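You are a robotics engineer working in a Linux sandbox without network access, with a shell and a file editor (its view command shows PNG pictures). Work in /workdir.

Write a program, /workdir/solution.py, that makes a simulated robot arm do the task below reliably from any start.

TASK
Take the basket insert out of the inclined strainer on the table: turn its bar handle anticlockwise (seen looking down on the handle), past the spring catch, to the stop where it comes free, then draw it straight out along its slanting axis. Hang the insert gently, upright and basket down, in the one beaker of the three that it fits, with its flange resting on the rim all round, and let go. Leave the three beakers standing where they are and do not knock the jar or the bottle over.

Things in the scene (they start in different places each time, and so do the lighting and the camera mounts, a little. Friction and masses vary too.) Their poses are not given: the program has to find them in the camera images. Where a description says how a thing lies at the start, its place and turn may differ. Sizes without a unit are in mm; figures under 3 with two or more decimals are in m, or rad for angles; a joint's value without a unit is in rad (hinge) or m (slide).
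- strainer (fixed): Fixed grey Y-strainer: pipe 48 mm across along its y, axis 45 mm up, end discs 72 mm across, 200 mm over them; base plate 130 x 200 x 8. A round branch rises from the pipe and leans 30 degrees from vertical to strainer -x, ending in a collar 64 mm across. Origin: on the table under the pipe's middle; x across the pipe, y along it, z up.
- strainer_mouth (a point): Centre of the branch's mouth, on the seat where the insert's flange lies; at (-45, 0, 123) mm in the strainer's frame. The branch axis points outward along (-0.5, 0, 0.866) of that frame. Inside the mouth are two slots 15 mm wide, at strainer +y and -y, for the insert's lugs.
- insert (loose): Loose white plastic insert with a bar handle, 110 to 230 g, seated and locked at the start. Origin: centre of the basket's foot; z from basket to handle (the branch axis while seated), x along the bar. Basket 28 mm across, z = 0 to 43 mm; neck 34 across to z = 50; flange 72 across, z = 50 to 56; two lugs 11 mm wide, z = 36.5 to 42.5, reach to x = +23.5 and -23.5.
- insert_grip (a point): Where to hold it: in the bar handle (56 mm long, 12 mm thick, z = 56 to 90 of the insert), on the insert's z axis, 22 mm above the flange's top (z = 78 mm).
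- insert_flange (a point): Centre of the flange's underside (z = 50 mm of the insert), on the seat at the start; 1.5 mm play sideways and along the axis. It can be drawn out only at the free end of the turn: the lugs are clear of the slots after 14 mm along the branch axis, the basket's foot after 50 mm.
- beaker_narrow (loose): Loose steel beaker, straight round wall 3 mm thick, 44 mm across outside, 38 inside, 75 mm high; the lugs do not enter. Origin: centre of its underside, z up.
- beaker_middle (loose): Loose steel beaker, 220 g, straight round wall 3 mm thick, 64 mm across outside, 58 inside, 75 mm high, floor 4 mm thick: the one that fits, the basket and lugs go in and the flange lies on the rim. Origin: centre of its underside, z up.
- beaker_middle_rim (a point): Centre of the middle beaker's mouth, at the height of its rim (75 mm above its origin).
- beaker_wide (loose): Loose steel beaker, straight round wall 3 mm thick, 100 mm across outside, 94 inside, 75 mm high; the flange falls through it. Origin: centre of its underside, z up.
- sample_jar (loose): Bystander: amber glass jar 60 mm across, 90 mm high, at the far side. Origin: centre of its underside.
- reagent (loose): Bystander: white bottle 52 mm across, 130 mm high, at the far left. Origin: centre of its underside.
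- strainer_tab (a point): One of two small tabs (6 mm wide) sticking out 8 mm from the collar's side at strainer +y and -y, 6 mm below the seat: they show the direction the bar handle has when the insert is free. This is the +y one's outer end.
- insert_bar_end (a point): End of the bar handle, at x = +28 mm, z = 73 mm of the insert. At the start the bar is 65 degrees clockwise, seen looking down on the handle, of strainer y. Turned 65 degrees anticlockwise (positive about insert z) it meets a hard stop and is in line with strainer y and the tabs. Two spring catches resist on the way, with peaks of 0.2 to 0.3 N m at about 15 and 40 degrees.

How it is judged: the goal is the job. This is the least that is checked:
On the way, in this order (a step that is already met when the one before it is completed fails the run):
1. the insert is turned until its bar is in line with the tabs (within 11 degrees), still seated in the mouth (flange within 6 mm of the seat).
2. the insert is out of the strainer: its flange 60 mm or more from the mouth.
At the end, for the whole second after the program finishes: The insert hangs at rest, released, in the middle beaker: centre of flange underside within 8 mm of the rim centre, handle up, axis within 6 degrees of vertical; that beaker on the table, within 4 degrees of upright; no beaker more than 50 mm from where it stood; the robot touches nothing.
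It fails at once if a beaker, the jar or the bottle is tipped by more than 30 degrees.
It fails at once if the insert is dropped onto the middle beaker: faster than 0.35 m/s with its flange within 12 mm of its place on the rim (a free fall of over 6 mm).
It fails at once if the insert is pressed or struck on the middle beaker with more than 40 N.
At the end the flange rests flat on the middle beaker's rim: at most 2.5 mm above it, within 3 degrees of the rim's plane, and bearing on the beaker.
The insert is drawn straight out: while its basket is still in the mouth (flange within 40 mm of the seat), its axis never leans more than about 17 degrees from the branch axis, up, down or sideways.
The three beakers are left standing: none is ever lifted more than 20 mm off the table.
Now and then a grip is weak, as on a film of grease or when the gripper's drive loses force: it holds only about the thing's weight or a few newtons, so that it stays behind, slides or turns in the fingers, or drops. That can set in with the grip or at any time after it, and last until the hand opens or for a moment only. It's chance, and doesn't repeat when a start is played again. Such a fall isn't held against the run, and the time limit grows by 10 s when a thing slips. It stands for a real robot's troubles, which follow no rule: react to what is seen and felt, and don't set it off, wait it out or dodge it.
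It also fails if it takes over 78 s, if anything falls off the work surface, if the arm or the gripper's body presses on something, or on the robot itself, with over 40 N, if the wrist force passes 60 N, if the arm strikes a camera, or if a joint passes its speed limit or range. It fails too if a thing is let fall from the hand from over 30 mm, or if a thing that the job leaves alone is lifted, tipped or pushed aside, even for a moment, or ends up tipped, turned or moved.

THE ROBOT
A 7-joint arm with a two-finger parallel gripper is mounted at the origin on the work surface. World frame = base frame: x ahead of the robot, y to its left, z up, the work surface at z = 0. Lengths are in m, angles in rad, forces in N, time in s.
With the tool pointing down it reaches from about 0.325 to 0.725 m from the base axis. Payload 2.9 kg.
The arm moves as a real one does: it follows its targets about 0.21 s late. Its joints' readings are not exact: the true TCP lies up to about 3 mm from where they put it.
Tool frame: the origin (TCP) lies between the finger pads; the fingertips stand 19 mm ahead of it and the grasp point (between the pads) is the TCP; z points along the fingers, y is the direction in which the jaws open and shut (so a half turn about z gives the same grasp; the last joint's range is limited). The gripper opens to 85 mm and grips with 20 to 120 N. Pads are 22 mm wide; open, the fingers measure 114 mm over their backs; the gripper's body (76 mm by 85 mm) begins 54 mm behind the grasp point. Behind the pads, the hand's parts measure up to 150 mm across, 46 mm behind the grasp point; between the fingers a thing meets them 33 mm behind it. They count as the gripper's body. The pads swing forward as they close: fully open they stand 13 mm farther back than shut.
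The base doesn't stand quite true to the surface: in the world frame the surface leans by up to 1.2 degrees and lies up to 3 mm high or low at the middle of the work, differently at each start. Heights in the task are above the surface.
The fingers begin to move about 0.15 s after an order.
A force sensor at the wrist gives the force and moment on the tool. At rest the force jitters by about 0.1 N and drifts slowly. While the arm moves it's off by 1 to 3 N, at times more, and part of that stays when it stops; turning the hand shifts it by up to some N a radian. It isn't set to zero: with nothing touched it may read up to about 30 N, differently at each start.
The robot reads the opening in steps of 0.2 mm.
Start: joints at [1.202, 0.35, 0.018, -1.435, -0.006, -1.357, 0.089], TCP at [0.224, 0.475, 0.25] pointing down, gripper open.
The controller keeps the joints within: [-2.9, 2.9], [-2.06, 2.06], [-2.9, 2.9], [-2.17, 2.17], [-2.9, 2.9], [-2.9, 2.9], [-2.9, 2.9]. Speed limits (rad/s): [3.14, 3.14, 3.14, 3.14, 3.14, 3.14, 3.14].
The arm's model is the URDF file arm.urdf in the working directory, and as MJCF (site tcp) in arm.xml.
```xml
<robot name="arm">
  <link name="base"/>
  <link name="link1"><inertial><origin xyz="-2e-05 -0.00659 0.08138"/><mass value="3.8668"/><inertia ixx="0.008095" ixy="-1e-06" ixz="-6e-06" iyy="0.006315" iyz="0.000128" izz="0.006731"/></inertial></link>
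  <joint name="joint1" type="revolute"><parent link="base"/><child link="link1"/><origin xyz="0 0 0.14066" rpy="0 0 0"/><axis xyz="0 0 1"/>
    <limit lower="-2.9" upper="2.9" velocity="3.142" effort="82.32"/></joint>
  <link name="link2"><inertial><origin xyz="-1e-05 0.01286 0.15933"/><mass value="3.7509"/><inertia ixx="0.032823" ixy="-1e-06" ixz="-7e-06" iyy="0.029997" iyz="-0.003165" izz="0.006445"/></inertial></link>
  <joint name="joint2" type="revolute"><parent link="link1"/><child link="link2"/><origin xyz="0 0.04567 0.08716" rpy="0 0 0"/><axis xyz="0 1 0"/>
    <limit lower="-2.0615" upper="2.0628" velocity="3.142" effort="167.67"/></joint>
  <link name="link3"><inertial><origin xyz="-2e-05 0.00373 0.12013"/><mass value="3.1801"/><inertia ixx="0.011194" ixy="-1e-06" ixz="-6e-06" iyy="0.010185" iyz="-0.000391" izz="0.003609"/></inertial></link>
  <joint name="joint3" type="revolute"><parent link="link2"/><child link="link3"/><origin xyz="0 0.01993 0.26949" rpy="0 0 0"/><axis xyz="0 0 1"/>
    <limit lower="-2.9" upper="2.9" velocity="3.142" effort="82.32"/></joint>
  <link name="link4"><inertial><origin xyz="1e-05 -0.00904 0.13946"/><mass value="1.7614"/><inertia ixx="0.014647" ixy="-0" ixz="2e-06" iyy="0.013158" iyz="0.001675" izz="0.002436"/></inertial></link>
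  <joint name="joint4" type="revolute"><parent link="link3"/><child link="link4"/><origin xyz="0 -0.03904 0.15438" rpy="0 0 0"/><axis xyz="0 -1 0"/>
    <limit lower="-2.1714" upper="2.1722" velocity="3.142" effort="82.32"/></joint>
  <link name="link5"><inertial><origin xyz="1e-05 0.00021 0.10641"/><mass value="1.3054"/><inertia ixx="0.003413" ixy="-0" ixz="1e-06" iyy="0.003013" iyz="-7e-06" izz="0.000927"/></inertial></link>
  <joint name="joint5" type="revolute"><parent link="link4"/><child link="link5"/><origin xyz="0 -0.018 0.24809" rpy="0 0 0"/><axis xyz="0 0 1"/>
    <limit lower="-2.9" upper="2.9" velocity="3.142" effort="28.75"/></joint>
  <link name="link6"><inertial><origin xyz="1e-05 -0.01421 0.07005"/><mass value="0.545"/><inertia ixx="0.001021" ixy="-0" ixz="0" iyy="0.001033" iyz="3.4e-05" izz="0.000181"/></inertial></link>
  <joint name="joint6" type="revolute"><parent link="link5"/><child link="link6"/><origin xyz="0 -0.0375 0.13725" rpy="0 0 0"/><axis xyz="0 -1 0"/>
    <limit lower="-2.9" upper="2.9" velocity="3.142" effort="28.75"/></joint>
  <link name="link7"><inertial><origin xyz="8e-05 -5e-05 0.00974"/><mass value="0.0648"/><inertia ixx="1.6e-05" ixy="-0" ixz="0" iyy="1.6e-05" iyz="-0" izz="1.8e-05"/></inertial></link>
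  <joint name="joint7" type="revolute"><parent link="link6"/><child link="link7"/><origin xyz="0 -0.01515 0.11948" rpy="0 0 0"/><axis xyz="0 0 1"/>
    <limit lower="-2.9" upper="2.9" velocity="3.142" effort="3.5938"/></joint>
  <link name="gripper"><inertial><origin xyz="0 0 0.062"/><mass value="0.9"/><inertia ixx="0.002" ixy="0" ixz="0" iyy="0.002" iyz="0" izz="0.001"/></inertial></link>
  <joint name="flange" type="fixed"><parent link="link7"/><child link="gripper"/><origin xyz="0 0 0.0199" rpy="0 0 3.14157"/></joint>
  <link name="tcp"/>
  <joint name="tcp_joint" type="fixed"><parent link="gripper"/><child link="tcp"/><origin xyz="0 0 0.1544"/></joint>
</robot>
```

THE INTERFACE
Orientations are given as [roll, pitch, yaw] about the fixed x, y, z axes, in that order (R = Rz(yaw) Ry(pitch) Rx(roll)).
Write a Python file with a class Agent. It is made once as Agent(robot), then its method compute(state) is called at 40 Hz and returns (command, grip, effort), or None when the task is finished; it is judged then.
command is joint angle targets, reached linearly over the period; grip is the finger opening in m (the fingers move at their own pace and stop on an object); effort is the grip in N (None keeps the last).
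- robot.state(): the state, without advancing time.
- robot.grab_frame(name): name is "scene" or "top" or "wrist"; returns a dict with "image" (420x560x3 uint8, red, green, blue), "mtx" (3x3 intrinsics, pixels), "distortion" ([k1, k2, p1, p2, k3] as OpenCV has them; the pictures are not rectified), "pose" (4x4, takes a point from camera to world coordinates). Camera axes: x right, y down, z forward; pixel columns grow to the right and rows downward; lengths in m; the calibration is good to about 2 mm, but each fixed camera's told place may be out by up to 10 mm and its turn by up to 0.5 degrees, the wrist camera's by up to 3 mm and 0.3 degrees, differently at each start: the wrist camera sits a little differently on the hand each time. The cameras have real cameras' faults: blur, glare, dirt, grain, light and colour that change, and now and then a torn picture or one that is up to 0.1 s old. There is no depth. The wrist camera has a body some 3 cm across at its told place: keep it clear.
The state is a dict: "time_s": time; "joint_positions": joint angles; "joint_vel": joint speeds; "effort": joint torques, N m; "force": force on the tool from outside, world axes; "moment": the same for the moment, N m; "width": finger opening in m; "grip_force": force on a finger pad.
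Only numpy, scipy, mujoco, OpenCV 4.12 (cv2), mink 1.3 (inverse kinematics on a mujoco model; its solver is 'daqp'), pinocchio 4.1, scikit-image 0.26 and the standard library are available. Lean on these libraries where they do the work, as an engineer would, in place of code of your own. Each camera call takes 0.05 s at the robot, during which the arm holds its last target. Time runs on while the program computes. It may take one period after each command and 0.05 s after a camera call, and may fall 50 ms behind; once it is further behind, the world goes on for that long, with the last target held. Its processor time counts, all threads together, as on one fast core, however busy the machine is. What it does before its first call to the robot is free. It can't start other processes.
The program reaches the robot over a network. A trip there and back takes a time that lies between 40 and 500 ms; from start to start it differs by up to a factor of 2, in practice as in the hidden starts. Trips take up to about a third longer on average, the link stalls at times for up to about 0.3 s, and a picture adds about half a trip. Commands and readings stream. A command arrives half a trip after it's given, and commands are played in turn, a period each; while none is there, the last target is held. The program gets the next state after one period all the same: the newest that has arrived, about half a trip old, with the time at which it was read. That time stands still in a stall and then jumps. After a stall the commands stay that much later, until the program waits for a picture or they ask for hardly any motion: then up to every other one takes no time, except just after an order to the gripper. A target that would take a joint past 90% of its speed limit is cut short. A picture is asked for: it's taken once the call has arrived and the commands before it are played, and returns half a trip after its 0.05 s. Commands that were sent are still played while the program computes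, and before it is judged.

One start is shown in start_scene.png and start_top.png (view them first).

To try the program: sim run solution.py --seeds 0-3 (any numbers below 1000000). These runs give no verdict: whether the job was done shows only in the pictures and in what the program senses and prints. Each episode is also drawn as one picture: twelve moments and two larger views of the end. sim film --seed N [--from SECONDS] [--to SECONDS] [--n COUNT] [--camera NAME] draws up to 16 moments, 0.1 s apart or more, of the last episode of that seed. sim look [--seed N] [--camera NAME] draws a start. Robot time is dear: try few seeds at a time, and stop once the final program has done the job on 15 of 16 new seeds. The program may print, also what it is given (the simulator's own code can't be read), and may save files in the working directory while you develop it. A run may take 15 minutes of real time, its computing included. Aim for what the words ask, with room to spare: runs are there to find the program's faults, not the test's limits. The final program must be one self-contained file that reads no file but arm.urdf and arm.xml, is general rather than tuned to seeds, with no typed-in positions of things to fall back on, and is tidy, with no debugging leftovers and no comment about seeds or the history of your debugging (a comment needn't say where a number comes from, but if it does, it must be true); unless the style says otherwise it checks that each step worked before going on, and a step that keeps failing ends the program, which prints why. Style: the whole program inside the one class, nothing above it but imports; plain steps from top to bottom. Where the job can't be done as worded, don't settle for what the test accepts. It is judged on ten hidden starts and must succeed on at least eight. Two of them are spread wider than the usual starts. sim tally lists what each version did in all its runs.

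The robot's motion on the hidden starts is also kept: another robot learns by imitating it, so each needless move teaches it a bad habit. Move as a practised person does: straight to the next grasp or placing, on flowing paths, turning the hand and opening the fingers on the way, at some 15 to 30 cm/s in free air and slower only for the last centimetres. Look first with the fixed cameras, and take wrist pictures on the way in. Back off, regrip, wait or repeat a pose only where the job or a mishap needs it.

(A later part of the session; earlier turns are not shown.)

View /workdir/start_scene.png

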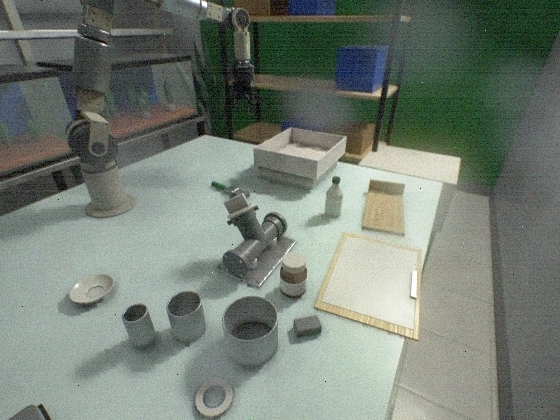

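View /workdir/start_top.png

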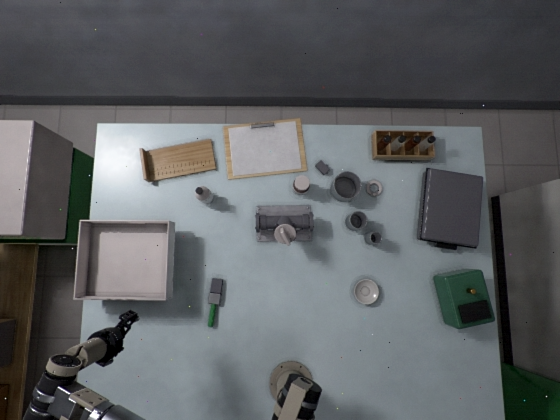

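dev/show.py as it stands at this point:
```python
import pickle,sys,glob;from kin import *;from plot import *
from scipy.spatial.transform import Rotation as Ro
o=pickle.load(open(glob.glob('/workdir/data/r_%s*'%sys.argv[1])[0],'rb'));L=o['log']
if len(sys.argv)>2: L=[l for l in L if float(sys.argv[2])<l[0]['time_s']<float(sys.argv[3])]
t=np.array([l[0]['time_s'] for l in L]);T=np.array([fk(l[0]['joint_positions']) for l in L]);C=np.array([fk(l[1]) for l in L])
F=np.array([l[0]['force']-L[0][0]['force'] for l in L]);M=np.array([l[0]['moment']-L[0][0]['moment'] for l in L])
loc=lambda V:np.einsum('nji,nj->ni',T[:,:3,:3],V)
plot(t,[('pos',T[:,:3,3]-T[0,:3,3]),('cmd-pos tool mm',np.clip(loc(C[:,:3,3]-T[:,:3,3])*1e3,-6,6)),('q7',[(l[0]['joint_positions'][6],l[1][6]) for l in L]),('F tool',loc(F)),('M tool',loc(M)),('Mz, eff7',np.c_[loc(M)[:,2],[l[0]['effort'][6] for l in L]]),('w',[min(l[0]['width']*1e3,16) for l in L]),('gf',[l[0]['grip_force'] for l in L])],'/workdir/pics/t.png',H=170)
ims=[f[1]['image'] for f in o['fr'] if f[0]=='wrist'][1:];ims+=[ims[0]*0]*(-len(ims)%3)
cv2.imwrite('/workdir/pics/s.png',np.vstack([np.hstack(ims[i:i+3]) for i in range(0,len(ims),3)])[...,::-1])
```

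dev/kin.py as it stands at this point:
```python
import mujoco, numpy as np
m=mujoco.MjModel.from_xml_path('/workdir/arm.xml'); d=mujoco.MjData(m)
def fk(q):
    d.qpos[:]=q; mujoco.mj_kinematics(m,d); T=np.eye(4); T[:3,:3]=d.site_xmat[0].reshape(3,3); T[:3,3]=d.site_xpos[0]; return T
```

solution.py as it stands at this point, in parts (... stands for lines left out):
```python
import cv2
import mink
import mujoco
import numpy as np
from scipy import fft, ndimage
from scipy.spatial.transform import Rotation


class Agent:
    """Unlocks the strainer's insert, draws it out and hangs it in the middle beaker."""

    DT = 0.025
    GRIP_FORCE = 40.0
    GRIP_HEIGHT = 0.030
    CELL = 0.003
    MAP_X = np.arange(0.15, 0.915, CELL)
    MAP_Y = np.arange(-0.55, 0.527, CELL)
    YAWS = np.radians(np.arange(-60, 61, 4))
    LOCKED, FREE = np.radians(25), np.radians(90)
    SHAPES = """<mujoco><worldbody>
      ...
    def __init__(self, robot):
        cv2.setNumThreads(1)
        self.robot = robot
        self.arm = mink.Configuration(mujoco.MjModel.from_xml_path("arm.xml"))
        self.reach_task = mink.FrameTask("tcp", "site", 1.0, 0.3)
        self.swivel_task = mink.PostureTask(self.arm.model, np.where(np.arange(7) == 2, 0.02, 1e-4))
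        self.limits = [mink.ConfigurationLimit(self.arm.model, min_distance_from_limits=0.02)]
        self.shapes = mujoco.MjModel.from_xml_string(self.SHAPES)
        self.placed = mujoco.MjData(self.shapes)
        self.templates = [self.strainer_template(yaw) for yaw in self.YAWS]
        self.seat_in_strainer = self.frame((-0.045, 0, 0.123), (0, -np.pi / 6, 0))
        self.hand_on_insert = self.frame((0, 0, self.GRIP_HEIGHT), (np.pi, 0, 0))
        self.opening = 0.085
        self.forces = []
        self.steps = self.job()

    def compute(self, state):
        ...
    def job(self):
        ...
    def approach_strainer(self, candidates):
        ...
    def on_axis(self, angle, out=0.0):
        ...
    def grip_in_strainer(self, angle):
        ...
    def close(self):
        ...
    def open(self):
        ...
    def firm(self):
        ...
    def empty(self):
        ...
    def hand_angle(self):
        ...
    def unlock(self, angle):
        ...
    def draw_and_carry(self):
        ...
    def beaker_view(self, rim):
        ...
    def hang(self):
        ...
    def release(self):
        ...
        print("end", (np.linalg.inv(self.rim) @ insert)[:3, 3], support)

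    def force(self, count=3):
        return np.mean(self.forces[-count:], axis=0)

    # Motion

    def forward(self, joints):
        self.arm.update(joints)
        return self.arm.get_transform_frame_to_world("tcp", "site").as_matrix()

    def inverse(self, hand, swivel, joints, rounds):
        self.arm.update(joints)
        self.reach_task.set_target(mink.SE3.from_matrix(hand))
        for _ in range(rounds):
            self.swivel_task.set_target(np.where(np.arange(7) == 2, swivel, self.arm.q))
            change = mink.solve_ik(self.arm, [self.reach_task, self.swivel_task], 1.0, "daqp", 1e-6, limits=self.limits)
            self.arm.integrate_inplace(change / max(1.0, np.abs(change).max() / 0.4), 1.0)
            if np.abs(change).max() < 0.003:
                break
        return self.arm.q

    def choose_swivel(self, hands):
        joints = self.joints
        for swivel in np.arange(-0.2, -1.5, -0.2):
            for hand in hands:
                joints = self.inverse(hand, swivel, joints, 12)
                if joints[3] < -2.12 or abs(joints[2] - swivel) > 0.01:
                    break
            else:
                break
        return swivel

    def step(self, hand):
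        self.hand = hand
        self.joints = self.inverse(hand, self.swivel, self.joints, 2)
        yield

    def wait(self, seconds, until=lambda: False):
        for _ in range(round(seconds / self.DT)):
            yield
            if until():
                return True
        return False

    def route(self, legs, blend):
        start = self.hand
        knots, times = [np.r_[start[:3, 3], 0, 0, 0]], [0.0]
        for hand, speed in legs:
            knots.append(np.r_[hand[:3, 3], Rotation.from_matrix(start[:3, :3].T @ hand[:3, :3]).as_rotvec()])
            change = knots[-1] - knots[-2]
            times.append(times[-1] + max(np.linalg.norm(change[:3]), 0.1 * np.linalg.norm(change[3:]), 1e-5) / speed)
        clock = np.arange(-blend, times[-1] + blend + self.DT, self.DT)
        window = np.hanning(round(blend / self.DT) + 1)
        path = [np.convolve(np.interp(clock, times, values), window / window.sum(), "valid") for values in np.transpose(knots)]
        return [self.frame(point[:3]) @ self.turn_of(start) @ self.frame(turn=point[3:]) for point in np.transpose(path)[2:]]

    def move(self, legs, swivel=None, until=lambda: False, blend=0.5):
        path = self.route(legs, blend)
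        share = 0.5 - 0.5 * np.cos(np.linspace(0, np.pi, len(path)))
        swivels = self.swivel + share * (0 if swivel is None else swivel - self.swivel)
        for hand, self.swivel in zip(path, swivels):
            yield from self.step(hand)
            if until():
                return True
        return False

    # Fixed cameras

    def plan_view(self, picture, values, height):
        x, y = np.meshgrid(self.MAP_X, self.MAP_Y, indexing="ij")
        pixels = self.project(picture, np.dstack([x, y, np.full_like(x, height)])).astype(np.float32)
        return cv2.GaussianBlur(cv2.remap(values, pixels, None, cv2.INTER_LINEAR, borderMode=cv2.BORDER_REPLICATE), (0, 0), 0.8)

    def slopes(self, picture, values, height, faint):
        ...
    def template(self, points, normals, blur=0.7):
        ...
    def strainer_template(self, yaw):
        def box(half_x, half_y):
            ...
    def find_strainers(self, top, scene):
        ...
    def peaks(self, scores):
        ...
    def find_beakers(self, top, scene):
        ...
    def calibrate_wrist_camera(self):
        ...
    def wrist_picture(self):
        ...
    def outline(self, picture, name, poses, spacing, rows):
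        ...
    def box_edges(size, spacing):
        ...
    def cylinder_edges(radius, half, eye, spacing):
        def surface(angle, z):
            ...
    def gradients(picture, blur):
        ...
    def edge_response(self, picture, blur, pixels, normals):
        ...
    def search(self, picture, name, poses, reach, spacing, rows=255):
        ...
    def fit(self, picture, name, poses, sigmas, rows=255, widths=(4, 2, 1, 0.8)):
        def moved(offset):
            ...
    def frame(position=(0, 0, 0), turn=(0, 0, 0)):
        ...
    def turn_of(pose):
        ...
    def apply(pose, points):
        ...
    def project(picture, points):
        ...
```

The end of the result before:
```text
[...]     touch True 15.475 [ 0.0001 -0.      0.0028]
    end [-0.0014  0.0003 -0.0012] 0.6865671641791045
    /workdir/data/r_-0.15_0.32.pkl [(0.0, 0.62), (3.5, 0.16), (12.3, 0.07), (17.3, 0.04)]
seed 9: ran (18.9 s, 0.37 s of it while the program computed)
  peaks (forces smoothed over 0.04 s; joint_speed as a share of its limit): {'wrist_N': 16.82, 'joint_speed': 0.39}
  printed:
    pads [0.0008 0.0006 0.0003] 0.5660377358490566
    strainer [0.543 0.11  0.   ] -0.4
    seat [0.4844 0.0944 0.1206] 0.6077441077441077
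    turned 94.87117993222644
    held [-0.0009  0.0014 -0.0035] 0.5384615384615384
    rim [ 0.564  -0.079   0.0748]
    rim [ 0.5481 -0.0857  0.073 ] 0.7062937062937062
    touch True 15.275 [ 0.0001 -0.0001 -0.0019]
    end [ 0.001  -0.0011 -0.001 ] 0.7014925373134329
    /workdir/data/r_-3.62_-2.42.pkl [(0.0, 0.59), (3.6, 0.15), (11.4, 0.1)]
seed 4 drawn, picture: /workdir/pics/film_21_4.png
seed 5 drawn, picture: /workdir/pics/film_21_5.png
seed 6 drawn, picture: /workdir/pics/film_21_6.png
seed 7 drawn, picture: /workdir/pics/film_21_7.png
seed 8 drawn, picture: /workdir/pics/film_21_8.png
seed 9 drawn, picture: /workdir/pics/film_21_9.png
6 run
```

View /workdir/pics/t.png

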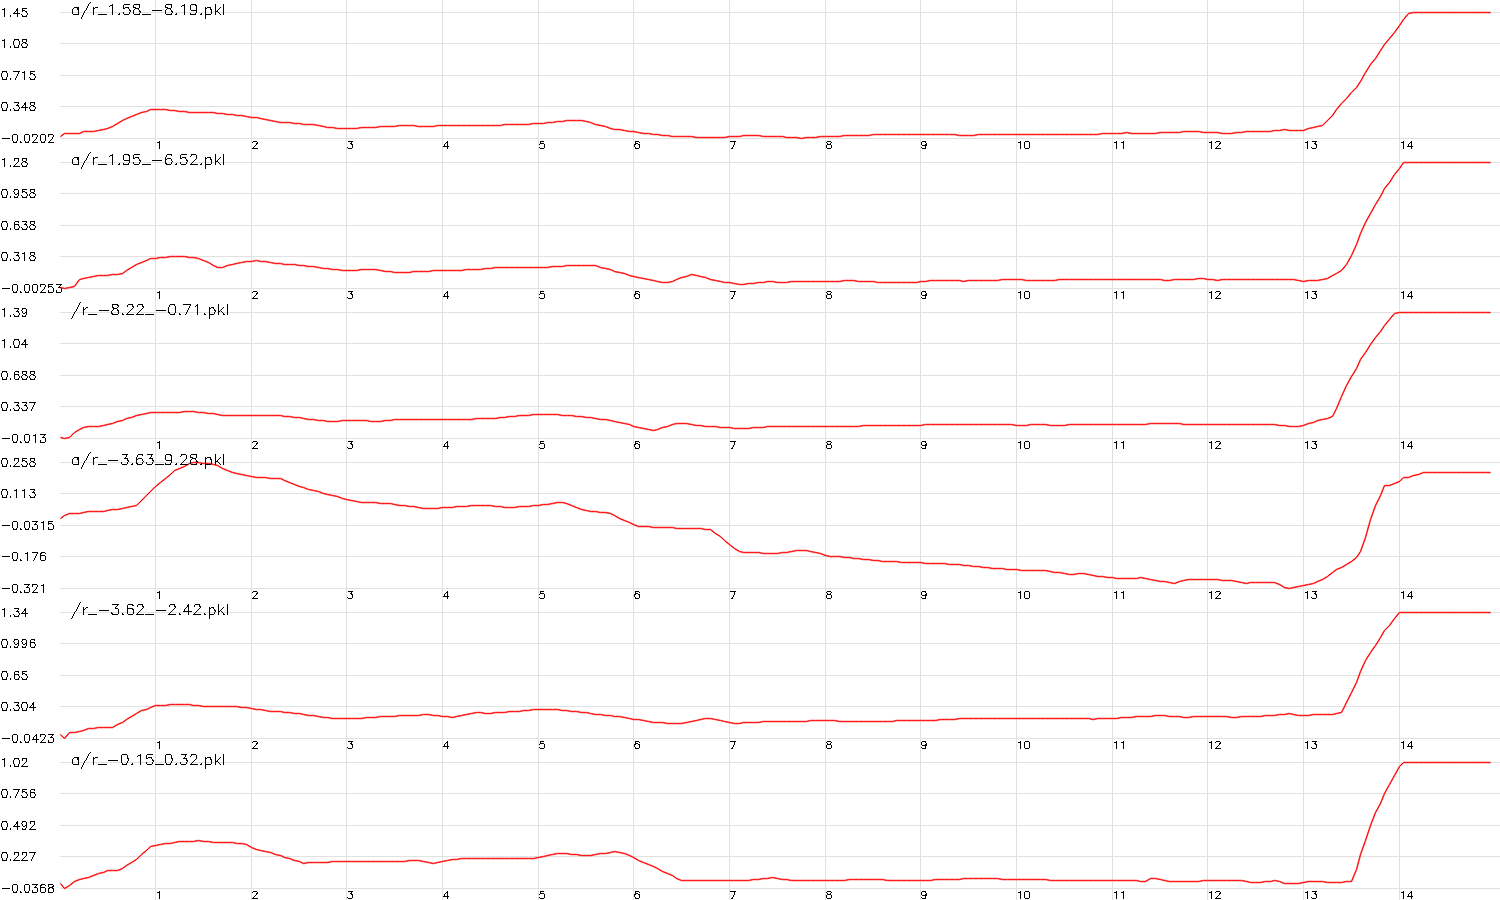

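```bash
cd /workdir/dev; python show.py -3.63 1 20; python - <<'E'
import pickle;from kin import *
np.set_printoptions(precision=2,suppress=True,linewidth=170)
L=pickle.load(open('../data/r_-3.63_9.28.pkl','rb'))['log']
for l in L[::14]:T=fk(l[1]);print('%.1f'%l[0]['time_s'],l[1],T[:3,3]*100,T[:3,2])
E
```

View /workdir/pics/t.png

View /workdir/pics/film_21_6.png

```text
0.0 [ 1.21  0.35  0.02 -1.44 -0.   -1.36  0.09] [21.77 47.55 24.46] [-0.01 -0.01 -1.  ]
1.6 [ 1.23  0.29 -0.06 -1.54 -0.01 -1.29  0.11] [23.46 43.83 24.39] [ 0.03  0.01 -1.  ]
1.9 [ 1.34  0.17 -0.29 -1.73 -0.07 -1.16  0.15] [27.35 35.26 24.21] [ 0.14  0.03 -0.99]
2.3 [ 1.55  0.07 -0.61 -1.88 -0.16 -1.04  0.23] [31.25 26.66 24.03] [ 0.24  0.03 -0.97]
2.6 [ 1.84 -0.06 -0.96 -2.   -0.37 -0.96  0.43] [35.16 18.05 23.86] [ 0.34  0.02 -0.94]
3.0 [ 1.92 -0.08 -1.22 -2.11 -0.6  -0.76  0.59] [41.47  9.63 22.14] [ 0.47 -0.02 -0.88]
3.4 [ 1.92  0.13 -1.48 -2.1  -0.25 -0.55  0.27] [43.49  4.65 22.64] [ 0.52 -0.02 -0.85]
4.1 [ 1.94  0.13 -1.5  -2.1  -0.25 -0.55  0.27] [43.5   4.58 22.73] [ 0.53 -0.02 -0.85]
4.5 [ 1.51  0.43 -1.4  -2.    0.49 -0.59 -0.46] [43.47  3.21 20.93] [ 0.49 -0.04 -0.87]
4.8 [ 1.26  0.71 -1.4  -1.95  1.04 -0.71 -0.95] [45.79  3.   16.96] [ 0.49 -0.04 -0.87]
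5.2 [ 1.19  0.79 -1.4  -1.94  1.17 -0.75 -1.06] [46.68  2.92 15.37] [ 0.49 -0.04 -0.87]
5.5 [ 1.19  0.8  -1.4  -1.94  1.17 -0.75 -1.06] [46.72  2.92 15.31] [ 0.49 -0.04 -0.87]
5.8 [ 1.19  0.8  -1.4  -1.94  1.17 -0.75 -1.06] [46.72  2.92 15.31] [ 0.49 -0.04 -0.87]
6.2 [ 1.19  0.8  -1.4  -1.94  1.17 -0.75 -1.13] [46.72  2.92 15.31] [ 0.49 -0.04 -0.87]
6.5 [ 1.19  0.8  -1.4  -1.94  1.17 -0.75 -1.46] [46.72  2.92 15.31] [ 0.49 -0.04 -0.87]
6.9 [ 1.19  0.8  -1.4  -1.94  1.17 -0.75 -1.81] [46.72  2.92 15.31] [ 0.49 -0.04 -0.87]
7.3 [ 1.19  0.8  -1.4  -1.94  1.17 -0.75 -2.13] [46.72  2.92 15.31] [ 0.49 -0.04 -0.87]
7.6 [ 1.19  0.8  -1.4  -1.94  1.17 -0.75 -2.24] [46.72  2.92 15.31] [ 0.49 -0.04 -0.87]
8.0 [ 1.19  0.8  -1.4  -1.94  1.17 -0.75 -2.3 ] [46.72  2.92 15.31] [ 0.49 -0.04 -0.87]
8.3 [ 1.19  0.8  -1.4  -1.94  1.17 -0.75 -2.31] [46.72  2.92 15.31] [ 0.49 -0.04 -0.87]
8.6 [ 1.19  0.79 -1.4  -1.94  1.17 -0.75 -2.27] [46.66  2.92 15.41] [ 0.49 -0.04 -0.87]
9.0 [ 1.22  0.76 -1.4  -1.94  1.12 -0.74 -2.17] [46.34  2.95 15.99] [ 0.49 -0.04 -0.87]
9.3 [ 1.31  0.64 -1.4  -1.96  0.92 -0.68 -1.98] [45.1   3.06 18.18] [ 0.49 -0.04 -0.87]
9.7 [ 1.61  0.33 -1.4  -2.02  0.25 -0.58 -1.35] [43.07  3.23 21.82] [ 0.49 -0.04 -0.87]
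10.1 [ 2.03 -0.32 -1.4  -1.98 -0.73 -1.02 -0.32] [45.19  0.03 23.46] [ 0.4  -0.08 -0.91]
10.4 [ 2.25 -0.78 -1.4  -1.67 -0.97 -1.56  0.05] [51.19 -6.33 23.24] [ 0.19 -0.09 -0.98]
10.8 [ 2.38 -0.99 -1.4  -1.31 -1.05 -1.85  0.23] [ 56.63 -12.09  23.03] [ 0.02 -0.01 -1.  ]
11.1 [ 2.4  -1.01 -1.4  -1.25 -1.06 -1.88  0.25] [ 57.35 -12.85  23.  ] [ 0.  0. -1.]
11.8 [ 2.4  -1.02 -1.4  -1.24 -1.08 -1.88  0.24] [ 57.73 -13.21  22.6 ] [-0. -0. -1.]
12.2 [ 2.43 -1.11 -1.4  -1.16 -1.2  -1.9   0.16] [ 60.77 -16.19  19.19] [-0. -0. -1.]
12.5 [ 2.42 -1.17 -1.4  -1.18 -1.25 -1.87  0.15] [ 61.49 -16.92  15.9 ] [-0.01 -0.   -1.  ]
12.9 [ 2.41 -1.22 -1.4  -1.22 -1.29 -1.85  0.17] [ 61.48 -16.93  13.03] [-0.01 -0.   -1.  ]
13.2 [ 2.41 -1.24 -1.4  -1.23 -1.31 -1.84  0.17] [ 61.48 -16.93  11.75] [-0.01 -0.   -1.  ]
13.6 [ 2.41 -1.25 -1.4  -1.24 -1.31 -1.84  0.18] [ 61.47 -16.94  11.46] [-0.01 -0.   -1.  ]
13.9 [ 2.4  -1.25 -1.4  -1.24 -1.31 -1.83  0.18] [ 61.47 -16.94  11.21] [-0.01 -0.   -1.  ]
14.3 [ 2.4  -1.25 -1.4  -1.24 -1.32 -1.83  0.18] [ 61.47 -16.94  10.97] [-0.01 -0.   -1.  ]
14.6 [ 2.4  -1.25 -1.4  -1.24 -1.32 -1.83  0.18] [ 61.47 -16.94  11.06] [-0.01 -0.   -1.  ]
15.0 [ 2.4  -1.25 -1.4  -1.24 -1.31 -1.83  0.18] [ 61.47 -16.94  11.29] [-0.01 -0.   -1.  ]
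15.3 [ 2.4  -1.25 -1.4  -1.24 -1.31 -1.83  0.18] [ 61.47 -16.94  11.29] [-0.01 -0.   -1.  ]
15.7 [ 2.41 -1.23 -1.4  -1.23 -1.3  -1.84  0.17] [ 61.47 -16.94  12.36] [-0.01 -0.   -1.  ]
16.0 [ 2.43 -1.15 -1.4  -1.15 -1.23 -1.89  0.14] [ 61.47 -16.94  17.6 ] [-0.01 -0.   -1.  ]
16.4 [ 2.44 -1.12 -1.4  -1.13 -1.22 -1.91  0.13] [ 61.47 -16.94  19.29] [-0.01 -0.   -1.  ]
```

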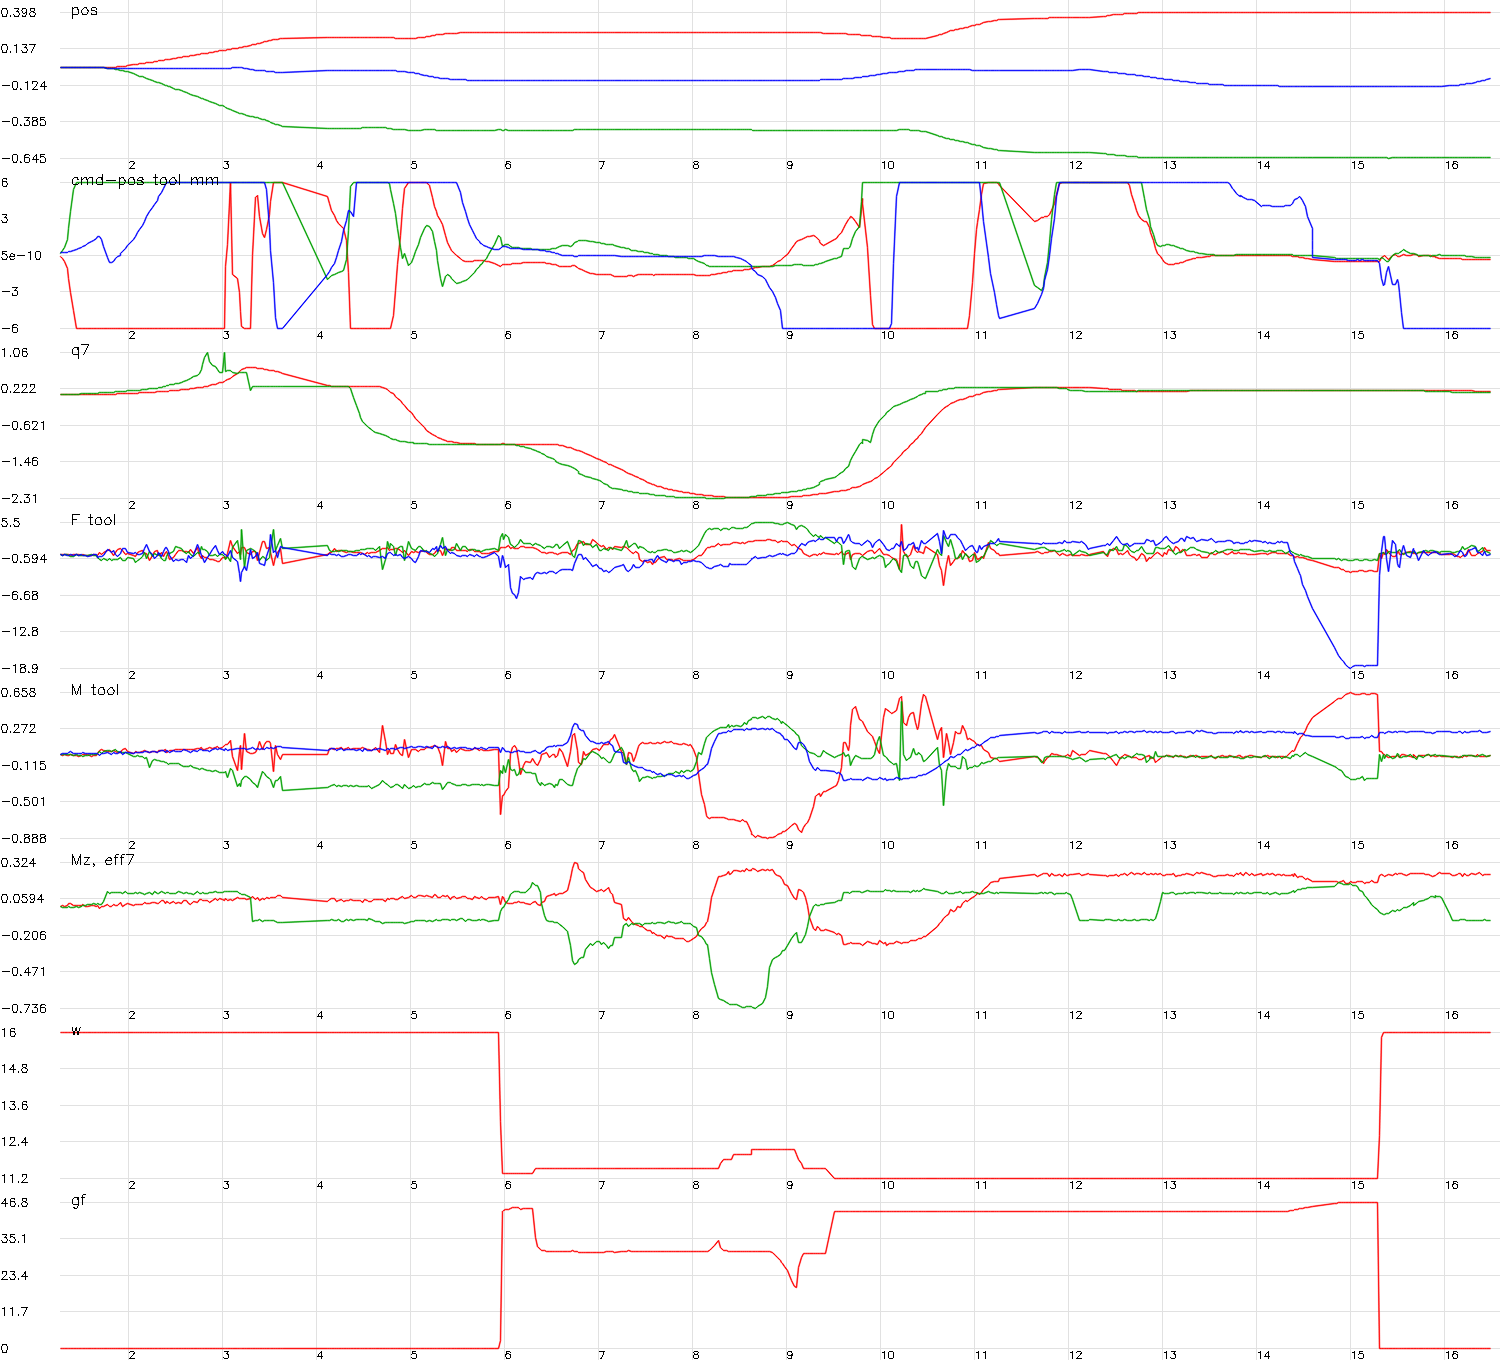

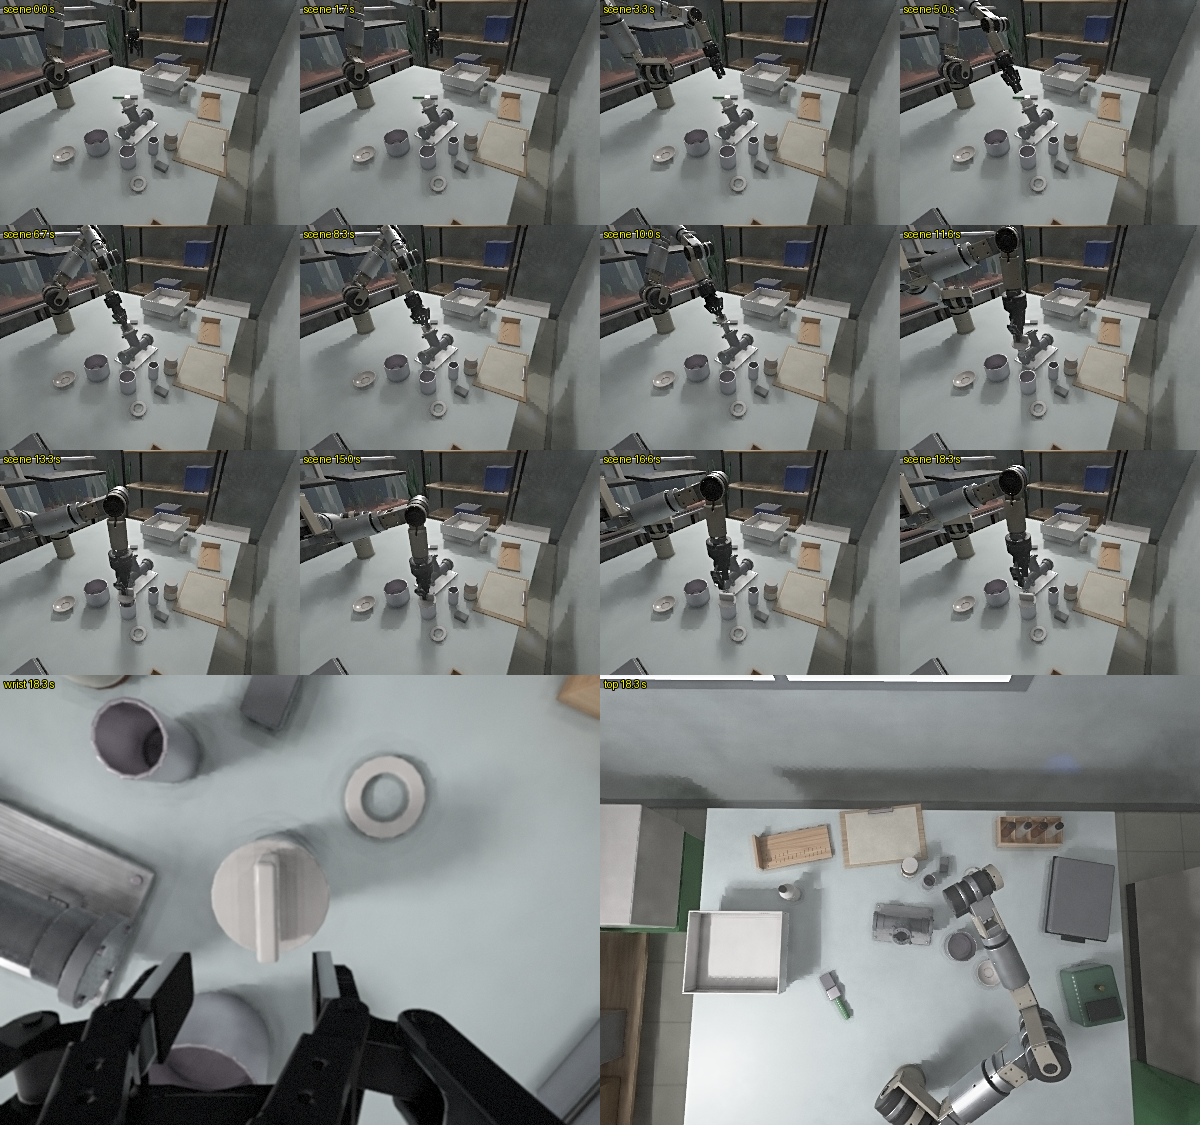

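```bash
cd /workdir; python - <<'E'
s=open('solution.py').read()
a=s.index('    # Motion');b=s.index('    # Fixed cameras')
s=s[:a]+'''    # Motion

    def forward(self, joints):
        self.arm.update(joints)
        return self.arm.get_transform_frame_to_world("tcp", "site").as_matrix()

    def inverse(self, hand, joints, posture, limit, rounds):
        """Joints that give this hand pose, searched from `joints` and kept close to `posture`."""
        self.arm.update(joints)
        self.hand_task.set_target(mink.SE3.from_matrix(hand))
        self.posture_task.set_target(posture)
        for _ in range(rounds):
            change = mink.solve_ik(self.arm, [self.hand_task, self.posture_task], 1.0, "daqp", 1e-7, limits=[limit])
            self.arm.integrate_inplace(change / max(1.0, np.abs(change).max() / 0.4), 1.0)
            if np.abs(change).max() < 0.01:
                break
        return self.arm.q

    def posture_for(self, hand):
        """An elbow-up posture for this hand pose, well inside the joint limits."""
        posture = np.array([np.arctan2(hand[1, 3], hand[0, 3]) + 0.4, 0.3, -0.4, -1.8, 0, -1, 0])
        return self.inverse(hand, posture, posture, self.plan_limit, 25)

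    def move(self, legs, posture=None, until=lambda: False, blend=0.5):
        """Flows through (hand pose, speed) legs with rounded corners. True if `until` cut it short.

        The spare joint freedom goes to `posture` on the last leg, or else moves as little as it can."""
        origin, joints = self.turn_of(self.hand), self.joints
        knots, times = [np.r_[self.hand[:3, 3], 0, 0, 0, joints]], [0.0]
        for hand, speed in legs:
            if posture is not None and hand is legs[-1][0]:
                joints = posture
            joints = self.inverse(hand, joints, joints, self.plan_limit, 12)
            knots.append(np.r_[hand[:3, 3], Rotation.from_matrix(origin[:3, :3].T @ hand[:3, :3]).as_rotvec(), joints])
            shift, turn, swing = np.split(knots[-1] - knots[-2], [3, 6])
            length = max(np.linalg.norm(shift), 0.1 * np.linalg.norm(turn), 1e-5)
            times.append(times[-1] + max(length / speed, np.abs(swing).max() / self.JOINT_SPEED))
        clock = np.arange(-blend, times[-1] + blend + self.DT, self.DT)
        window = np.hanning(round(blend / self.DT) + 1)
        path = [np.convolve(np.interp(clock, times, values), window / window.sum(), "valid") for values in np.transpose(knots)]
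        for point in np.transpose(path)[2:]:
            self.hand = self.frame(point[:3]) @ origin @ self.frame(turn=point[3:6])
            self.joints = self.inverse(self.hand, self.joints, point[6:], self.hard_limit, 2)
            yield
            if until():
                return True
        return False

    def wait(self, seconds, until=lambda: False):
        for _ in range(round(seconds / self.DT)):
            yield
            if until():
                return True
        return False

'''+s[b:]
a=s.index('        self.reach_task =');b=s.index('        self.shapes =')
s=s[:a]+'''        self.hand_task = mink.FrameTask("tcp", "site", 1.0, 0.3)
        self.posture_task = mink.PostureTask(self.arm.model, 0.001 * np.array([1, 2, 1, 1, 0.7, 1, 0.3]), gain=0.6)
        self.plan_limit = mink.ConfigurationLimit(self.arm.model, min_distance_from_limits=0.07)
        self.hard_limit = mink.ConfigurationLimit(self.arm.model, min_distance_from_limits=0.025)
'''+s[b:]
s=s.replace("    GRIP_FORCE = 40.0","    JOINT_SPEED = 1.2\n    GRIP_FORCE = 40.0")
open('solution.py','w').write(s)
E
cat > dev/m1.py <<'E'
import sys,os,time,numpy as np;os.chdir('/workdir');sys.path.insert(0,'.')
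from solution import *
np.set_printoptions(precision=2,suppress=True,linewidth=190)
a=Agent(None);rng=np.random.default_rng(0)
cases=[(.528,.026,-4,.615,-.17),(.48,.05,0,.4,-.2),(.45,.2,15,.72,-.1),(.46,.1,-25,.37,-.25),(.47,.15,20,.6,-.3),(.68,.2,-25,.38,-.05),(.68,.0,25,.7,-.25),(.48,0,-20,.5,-.2),(.48,0,25,.5,-.2),(.42,.22,-20,.7,-.2),(.44,.05,0,.7,-.2)]
cases+=[(rng.uniform(.45,.66),rng.uniform(0,.25),rng.uniform(-25,25),rng.uniform(.35,.72),rng.uniform(-.3,-.08)) for _ in range(12)]
for x,y,yaw,bx,by in cases:
    a.joints=np.array([1.202,.35,.018,-1.435,-.006,-1.357,.089]);a.hand=a.forward(a.joints);a.seat=a.frame((x,y,0),(0,0,np.radians(yaw)))@a.seat_in_strainer;rim=a.frame((bx,by,.075))
    out=[];Q=[]
    def go(g):
        q=[a.joints];e=0
        for _ in g:q.append(a.joints);e=max(e,np.linalg.norm(a.forward(a.joints)[:3,3]-a.hand[:3,3]))
        q=np.array(q);Q.append(q);out.append('%.1fs v%.1f a%2.0f e%.1f'%(len(q)/40,abs(np.diff(q,axis=0)).max()*40,abs(np.diff(q,2,axis=0)).max()*1600,e*1e3))
    t=time.time();p=a.posture_for(a.on_axis(a.LOCKED));t=time.time()-t
    go(a.move([(a.on_axis(a.LOCKED,.1),.27)],p))
    go(a.move([(a.on_axis(a.LOCKED,.05),.18),(a.on_axis(a.LOCKED,.012),.12),(a.on_axis(a.LOCKED),.05)]));g=a.joints
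    go(a.move([(a.on_axis(a.FREE),.1)]))
    way=rim[:3,3]-a.on_axis(a.FREE,.095)[:3,3];a.spin=a.frame(turn=(0,0,np.arctan2(way[1],way[0])+1.2))
    go(a.move([(a.on_axis(a.FREE,.016),.04),(a.on_axis(a.FREE,.095),.12),(a.beaker_view(rim),.25)],a.posture_for(a.beaker_view(rim))))
    print(np.array([x,y,yaw]),' | '.join(out),g,a.joints,round(t,3))
E
OMP_NUM_THREADS=1 python dev/m1.py
```

```text
[ 0.53  0.03 -4.  ] 2.3s v4.0 a99 e0.7 | 1.4s v1.1 a 6 e0.0 | 1.6s v0.9 a 4 e0.0 | 3.0s v1.3 a 9 e0.0 [ 1.14  0.44 -1.05 -2.02  0.57 -0.43 -0.6 ] [-0.06  0.54 -0.13 -1.22  0.07 -1.38 -0.58] 0.003
[0.48 0.05 0.  ] 2.2s v3.5 a39 e0.3 | 1.4s v0.8 a 4 e0.0 | 1.6s v1.0 a 4 e0.0 | 3.0s v2.5 a10 e0.1 [ 1.41  0.56 -1.34 -2.08  0.93 -0.53 -0.91] [ 0.12  0.2  -0.41 -1.71  0.09 -1.24 -0.05] 0.001
[ 0.45  0.2  15.  ] 1.9s v1.9 a10 e0.1 | 1.4s v0.8 a 5 e0.0 | 1.6s v0.9 a 4 e0.0 | 3.4s v1.4 a 9 e0.0 [ 1.71  0.53 -1.26 -2.07  0.76 -0.48 -0.69] [-0.05  0.74  0.04 -0.87 -0.03 -1.53 -0.59] 0.002
[  0.46   0.1  -25.  ] 1.8s v1.4 a11 e0.0 | 1.4s v0.8 a 4 e0.0 | 1.6s v1.0 a 4 e0.0 | 3.3s v4.4 a48 e0.4 [ 1.63  0.5  -1.07 -2.08 -0.05 -0.55  0.71] [-0.    0.2  -0.41 -1.72  0.08 -1.24 -0.09] 0.002
[ 0.47  0.15 20.  ] 2.0s v2.7 a17 e0.2 | 1.4s v0.9 a 5 e0.0 | 1.6s v1.0 a 4 e0.0 | 3.4s v1.3 a 9 e0.0 [ 1.47  0.47 -1.26 -2.06  0.94 -0.55 -1.15] [-0.3   0.61 -0.07 -1.1   0.04 -1.43 -0.5 ] 0.001
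[  0.68   0.2  -25.  ] 2.1s v0.6 a 2 e0.0 | 1.4s v0.3 a 1 e0.0 | 1.6s v1.0 a 4 e0.0 | 2.8s v1.3 a 6 e0.0 [ 0.73  0.62 -0.21 -1.52 -0.46 -0.78  0.87] [ 0.49  0.2  -0.43 -1.72  0.09 -1.24  1.  ] 0.001
[ 0.68  0.   25.  ] 2.9s v0.9 a 4 e0.0 | 1.4s v0.3 a 1 e0.0 | 1.6s v1.0 a 4 e0.0 | 3.3s v1.4 a 5 e0.0 [ 0.05  0.47 -0.21 -1.62  0.58 -0.69 -1.37] [-0.26  0.81  0.1  -0.75 -0.07 -1.59 -0.35] 0.001
[  0.48   0.   -20.  ] 2.2s v2.9 a24 e0.2 | 1.4s v0.7 a 4 e0.0 | 1.6s v0.9 a 4 e0.0 | 3.1s v1.5 a 8 e0.0 [ 1.42  0.6  -1.28 -2.08  0.59 -0.48 -0.24] [ 0.01  0.36 -0.3  -1.51  0.11 -1.29 -0.4 ] 0.001
[ 0.48  0.   25.  ] 2.5s v24.8 a1233 e22.6 | 1.4s v0.5 a 2 e0.0 | 1.6s v1.0 a 4 e0.0 | 3.0s v1.5 a 5 e0.0 [ 0.3   0.11 -0.49 -2.1   0.64 -0.6  -1.52] [ 0.    0.35 -0.3  -1.53  0.11 -1.29 -0.59] 0.001
[  0.42   0.22 -20.  ] 1.5s v1.3 a 5 e0.0 | 1.4s v0.5 a 2 e0.0 | 1.6s v1.0 a 4 e0.0 | 3.7s v1.0 a 7 e0.0 [ 1.44  0.27 -0.48 -2.1  -0.58 -0.75  1.31] [-0.18  0.75  0.05 -0.85 -0.03 -1.54 -0.47] 0.001
[0.44 0.05 0.  ] 2.3s v4.3 a40 e0.5 | 1.4s v0.6 a10 e0.0 | 1.6s v1.0 a 4 e0.0 | 3.3s v1.9 a10 e0.0 [ 1.24  1.27 -1.84 -2.15  1.61 -1.33 -1.44] [-0.2   0.73  0.03 -0.89 -0.02 -1.52 -0.78] 0.002
[  0.58   0.07 -22.95] 2.2s v0.5 a 2 e0.0 | 1.4s v0.5 a 2 e0.0 | 1.6s v1.0 a 4 e0.0 | 2.5s v1.4 a 6 e0.0 [ 0.77  0.36 -0.38 -1.97 -0.5  -0.54  0.79] [ 0.35  0.15 -0.45 -1.78  0.07 -1.23  0.76] 0.001
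[ 0.64  0.15 11.47] 2.2s v0.5 a 2 e0.0 | 1.4s v0.3 a 1 e0.0 | 1.6s v1.0 a 4 e0.0 | 3.0s v1.5 a 6 e0.0 [ 0.58  0.4  -0.29 -1.81  0.11 -0.43 -0.38] [ 0.16  0.47 -0.22 -1.35  0.1  -1.34  0.25] 0.0
[ 0.62  0.   17.87] 2.7s v1.0 a 7 e0.0 | 1.4s v0.3 a 1 e0.0 | 1.6s v1.0 a 4 e0.0 | 4.4s v32.0 a1280 e44.2 [ 0.19  0.35 -0.3  -1.81  0.57 -0.57 -1.24] [-0.78  1.68  2.87 -1.92 -0.4  -2.87 -2.88] 0.001
[0.49 0.22 2.07] 1.6s v0.9 a 5 e0.0 | 1.4s v0.7 a 3 e0.0 | 1.6s v1.0 a 4 e0.0 | 3.0s v1.2 a13 e0.0 [ 1.38  0.3  -0.69 -2.1  -0.35 -0.42  0.57] [ 0.04  0.32 -0.33 -1.57  0.11 -1.27 -0.14] 0.001
[0.46 0.03 8.53] 2.3s v7.7 a152 e1.7 | 1.4s v0.9 a14 e0.0 | 1.6s v0.9 a 5 e0.0 | 3.0s v1.6 a10 e0.0 [ 1.03  1.24 -1.82 -2.11  1.67 -1.45 -1.74] [-0.03  0.48 -0.19 -1.32  0.09 -1.35 -0.77] 0.002
[ 0.53  0.25 24.04] 1.8s v0.6 a 3 e0.0 | 1.4s v0.4 a 2 e0.0 | 1.6s v1.0 a 4 e0.0 | 2.9s v0.9 a 4 e0.0 [ 0.87  0.26 -0.34 -2.01  0.04 -0.37 -0.33] [-0.02  0.54 -0.14 -1.22  0.07 -1.38 -0.22] 0.001
[  0.59   0.1  -18.25] 2.1s v0.5 a 2 e0.0 | 1.4s v0.4 a 2 e0.0 | 1.6s v1.0 a 4 e0.0 | 2.7s v0.9 a 6 e0.0 [ 0.79  0.38 -0.38 -1.93 -0.46 -0.52  0.7 ] [-0.08  0.59 -0.1  -1.15  0.06 -1.41 -0.18] 0.001
[ 0.52  0.12 19.47] 2.1s v0.7 a 6 e0.0 | 1.5s v1.4 a12 e0.0 | 1.6s v1.0 a 4 e0.0 | 3.2s v6.3 a151 e4.0 [ 0.9   0.21 -0.65 -2.07  0.39 -0.4  -0.81] [-0.22  0.75  0.05 -0.85 -0.03 -1.54 -0.56] 0.001
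[0.57 0.08 4.72] 2.2s v0.6 a 3 e0.0 | 1.4s v0.5 a 2 e0.0 | 1.6s v1.0 a 4 e0.0 | 2.5s v1.4 a 6 e0.0 [ 0.61  0.24 -0.36 -2.05 -0.05 -0.36 -0.19] [-0.    0.37 -0.3  -1.5   0.11 -1.29  0.01] 0.001
[0.64 0.06 6.16] 2.5s v0.6 a 3 e0.0 | 1.4s v0.3 a 1 e0.0 | 1.6s v1.0 a 4 e0.0 | 3.6s v1.9 a 7 e0.0 [ 0.43  0.36 -0.3  -1.85  0.18 -0.42 -0.51] [ 0.29  0.23 -0.42 -1.68  0.1  -1.25  0.96] 0.001
[ 0.62  0.06 18.82] 2.5s v1.0 a 4 e0.0 | 1.4s v0.3 a 1 e0.0 | 1.6s v1.0 a 4 e0.0 | 3.7s v1.9 a 7 e0.0 [ 0.34  0.33 -0.31 -1.85  0.49 -0.51 -1.07] [ 0.03  0.25 -0.4  -1.66  0.1  -1.25  0.49] 0.001
[ 0.48  0.11 14.82] 2.1s v3.0 a29 e0.2 | 1.4s v0.9 a 5 e0.0 | 1.6s v1.0 a 4 e0.0 | 3.2s v1.8 a 9 e0.0 [ 1.39  0.47 -1.25 -2.06  0.93 -0.54 -1.12] [-0.16  0.34 -0.32 -1.54  0.11 -1.28 -0.27] 0.001
```

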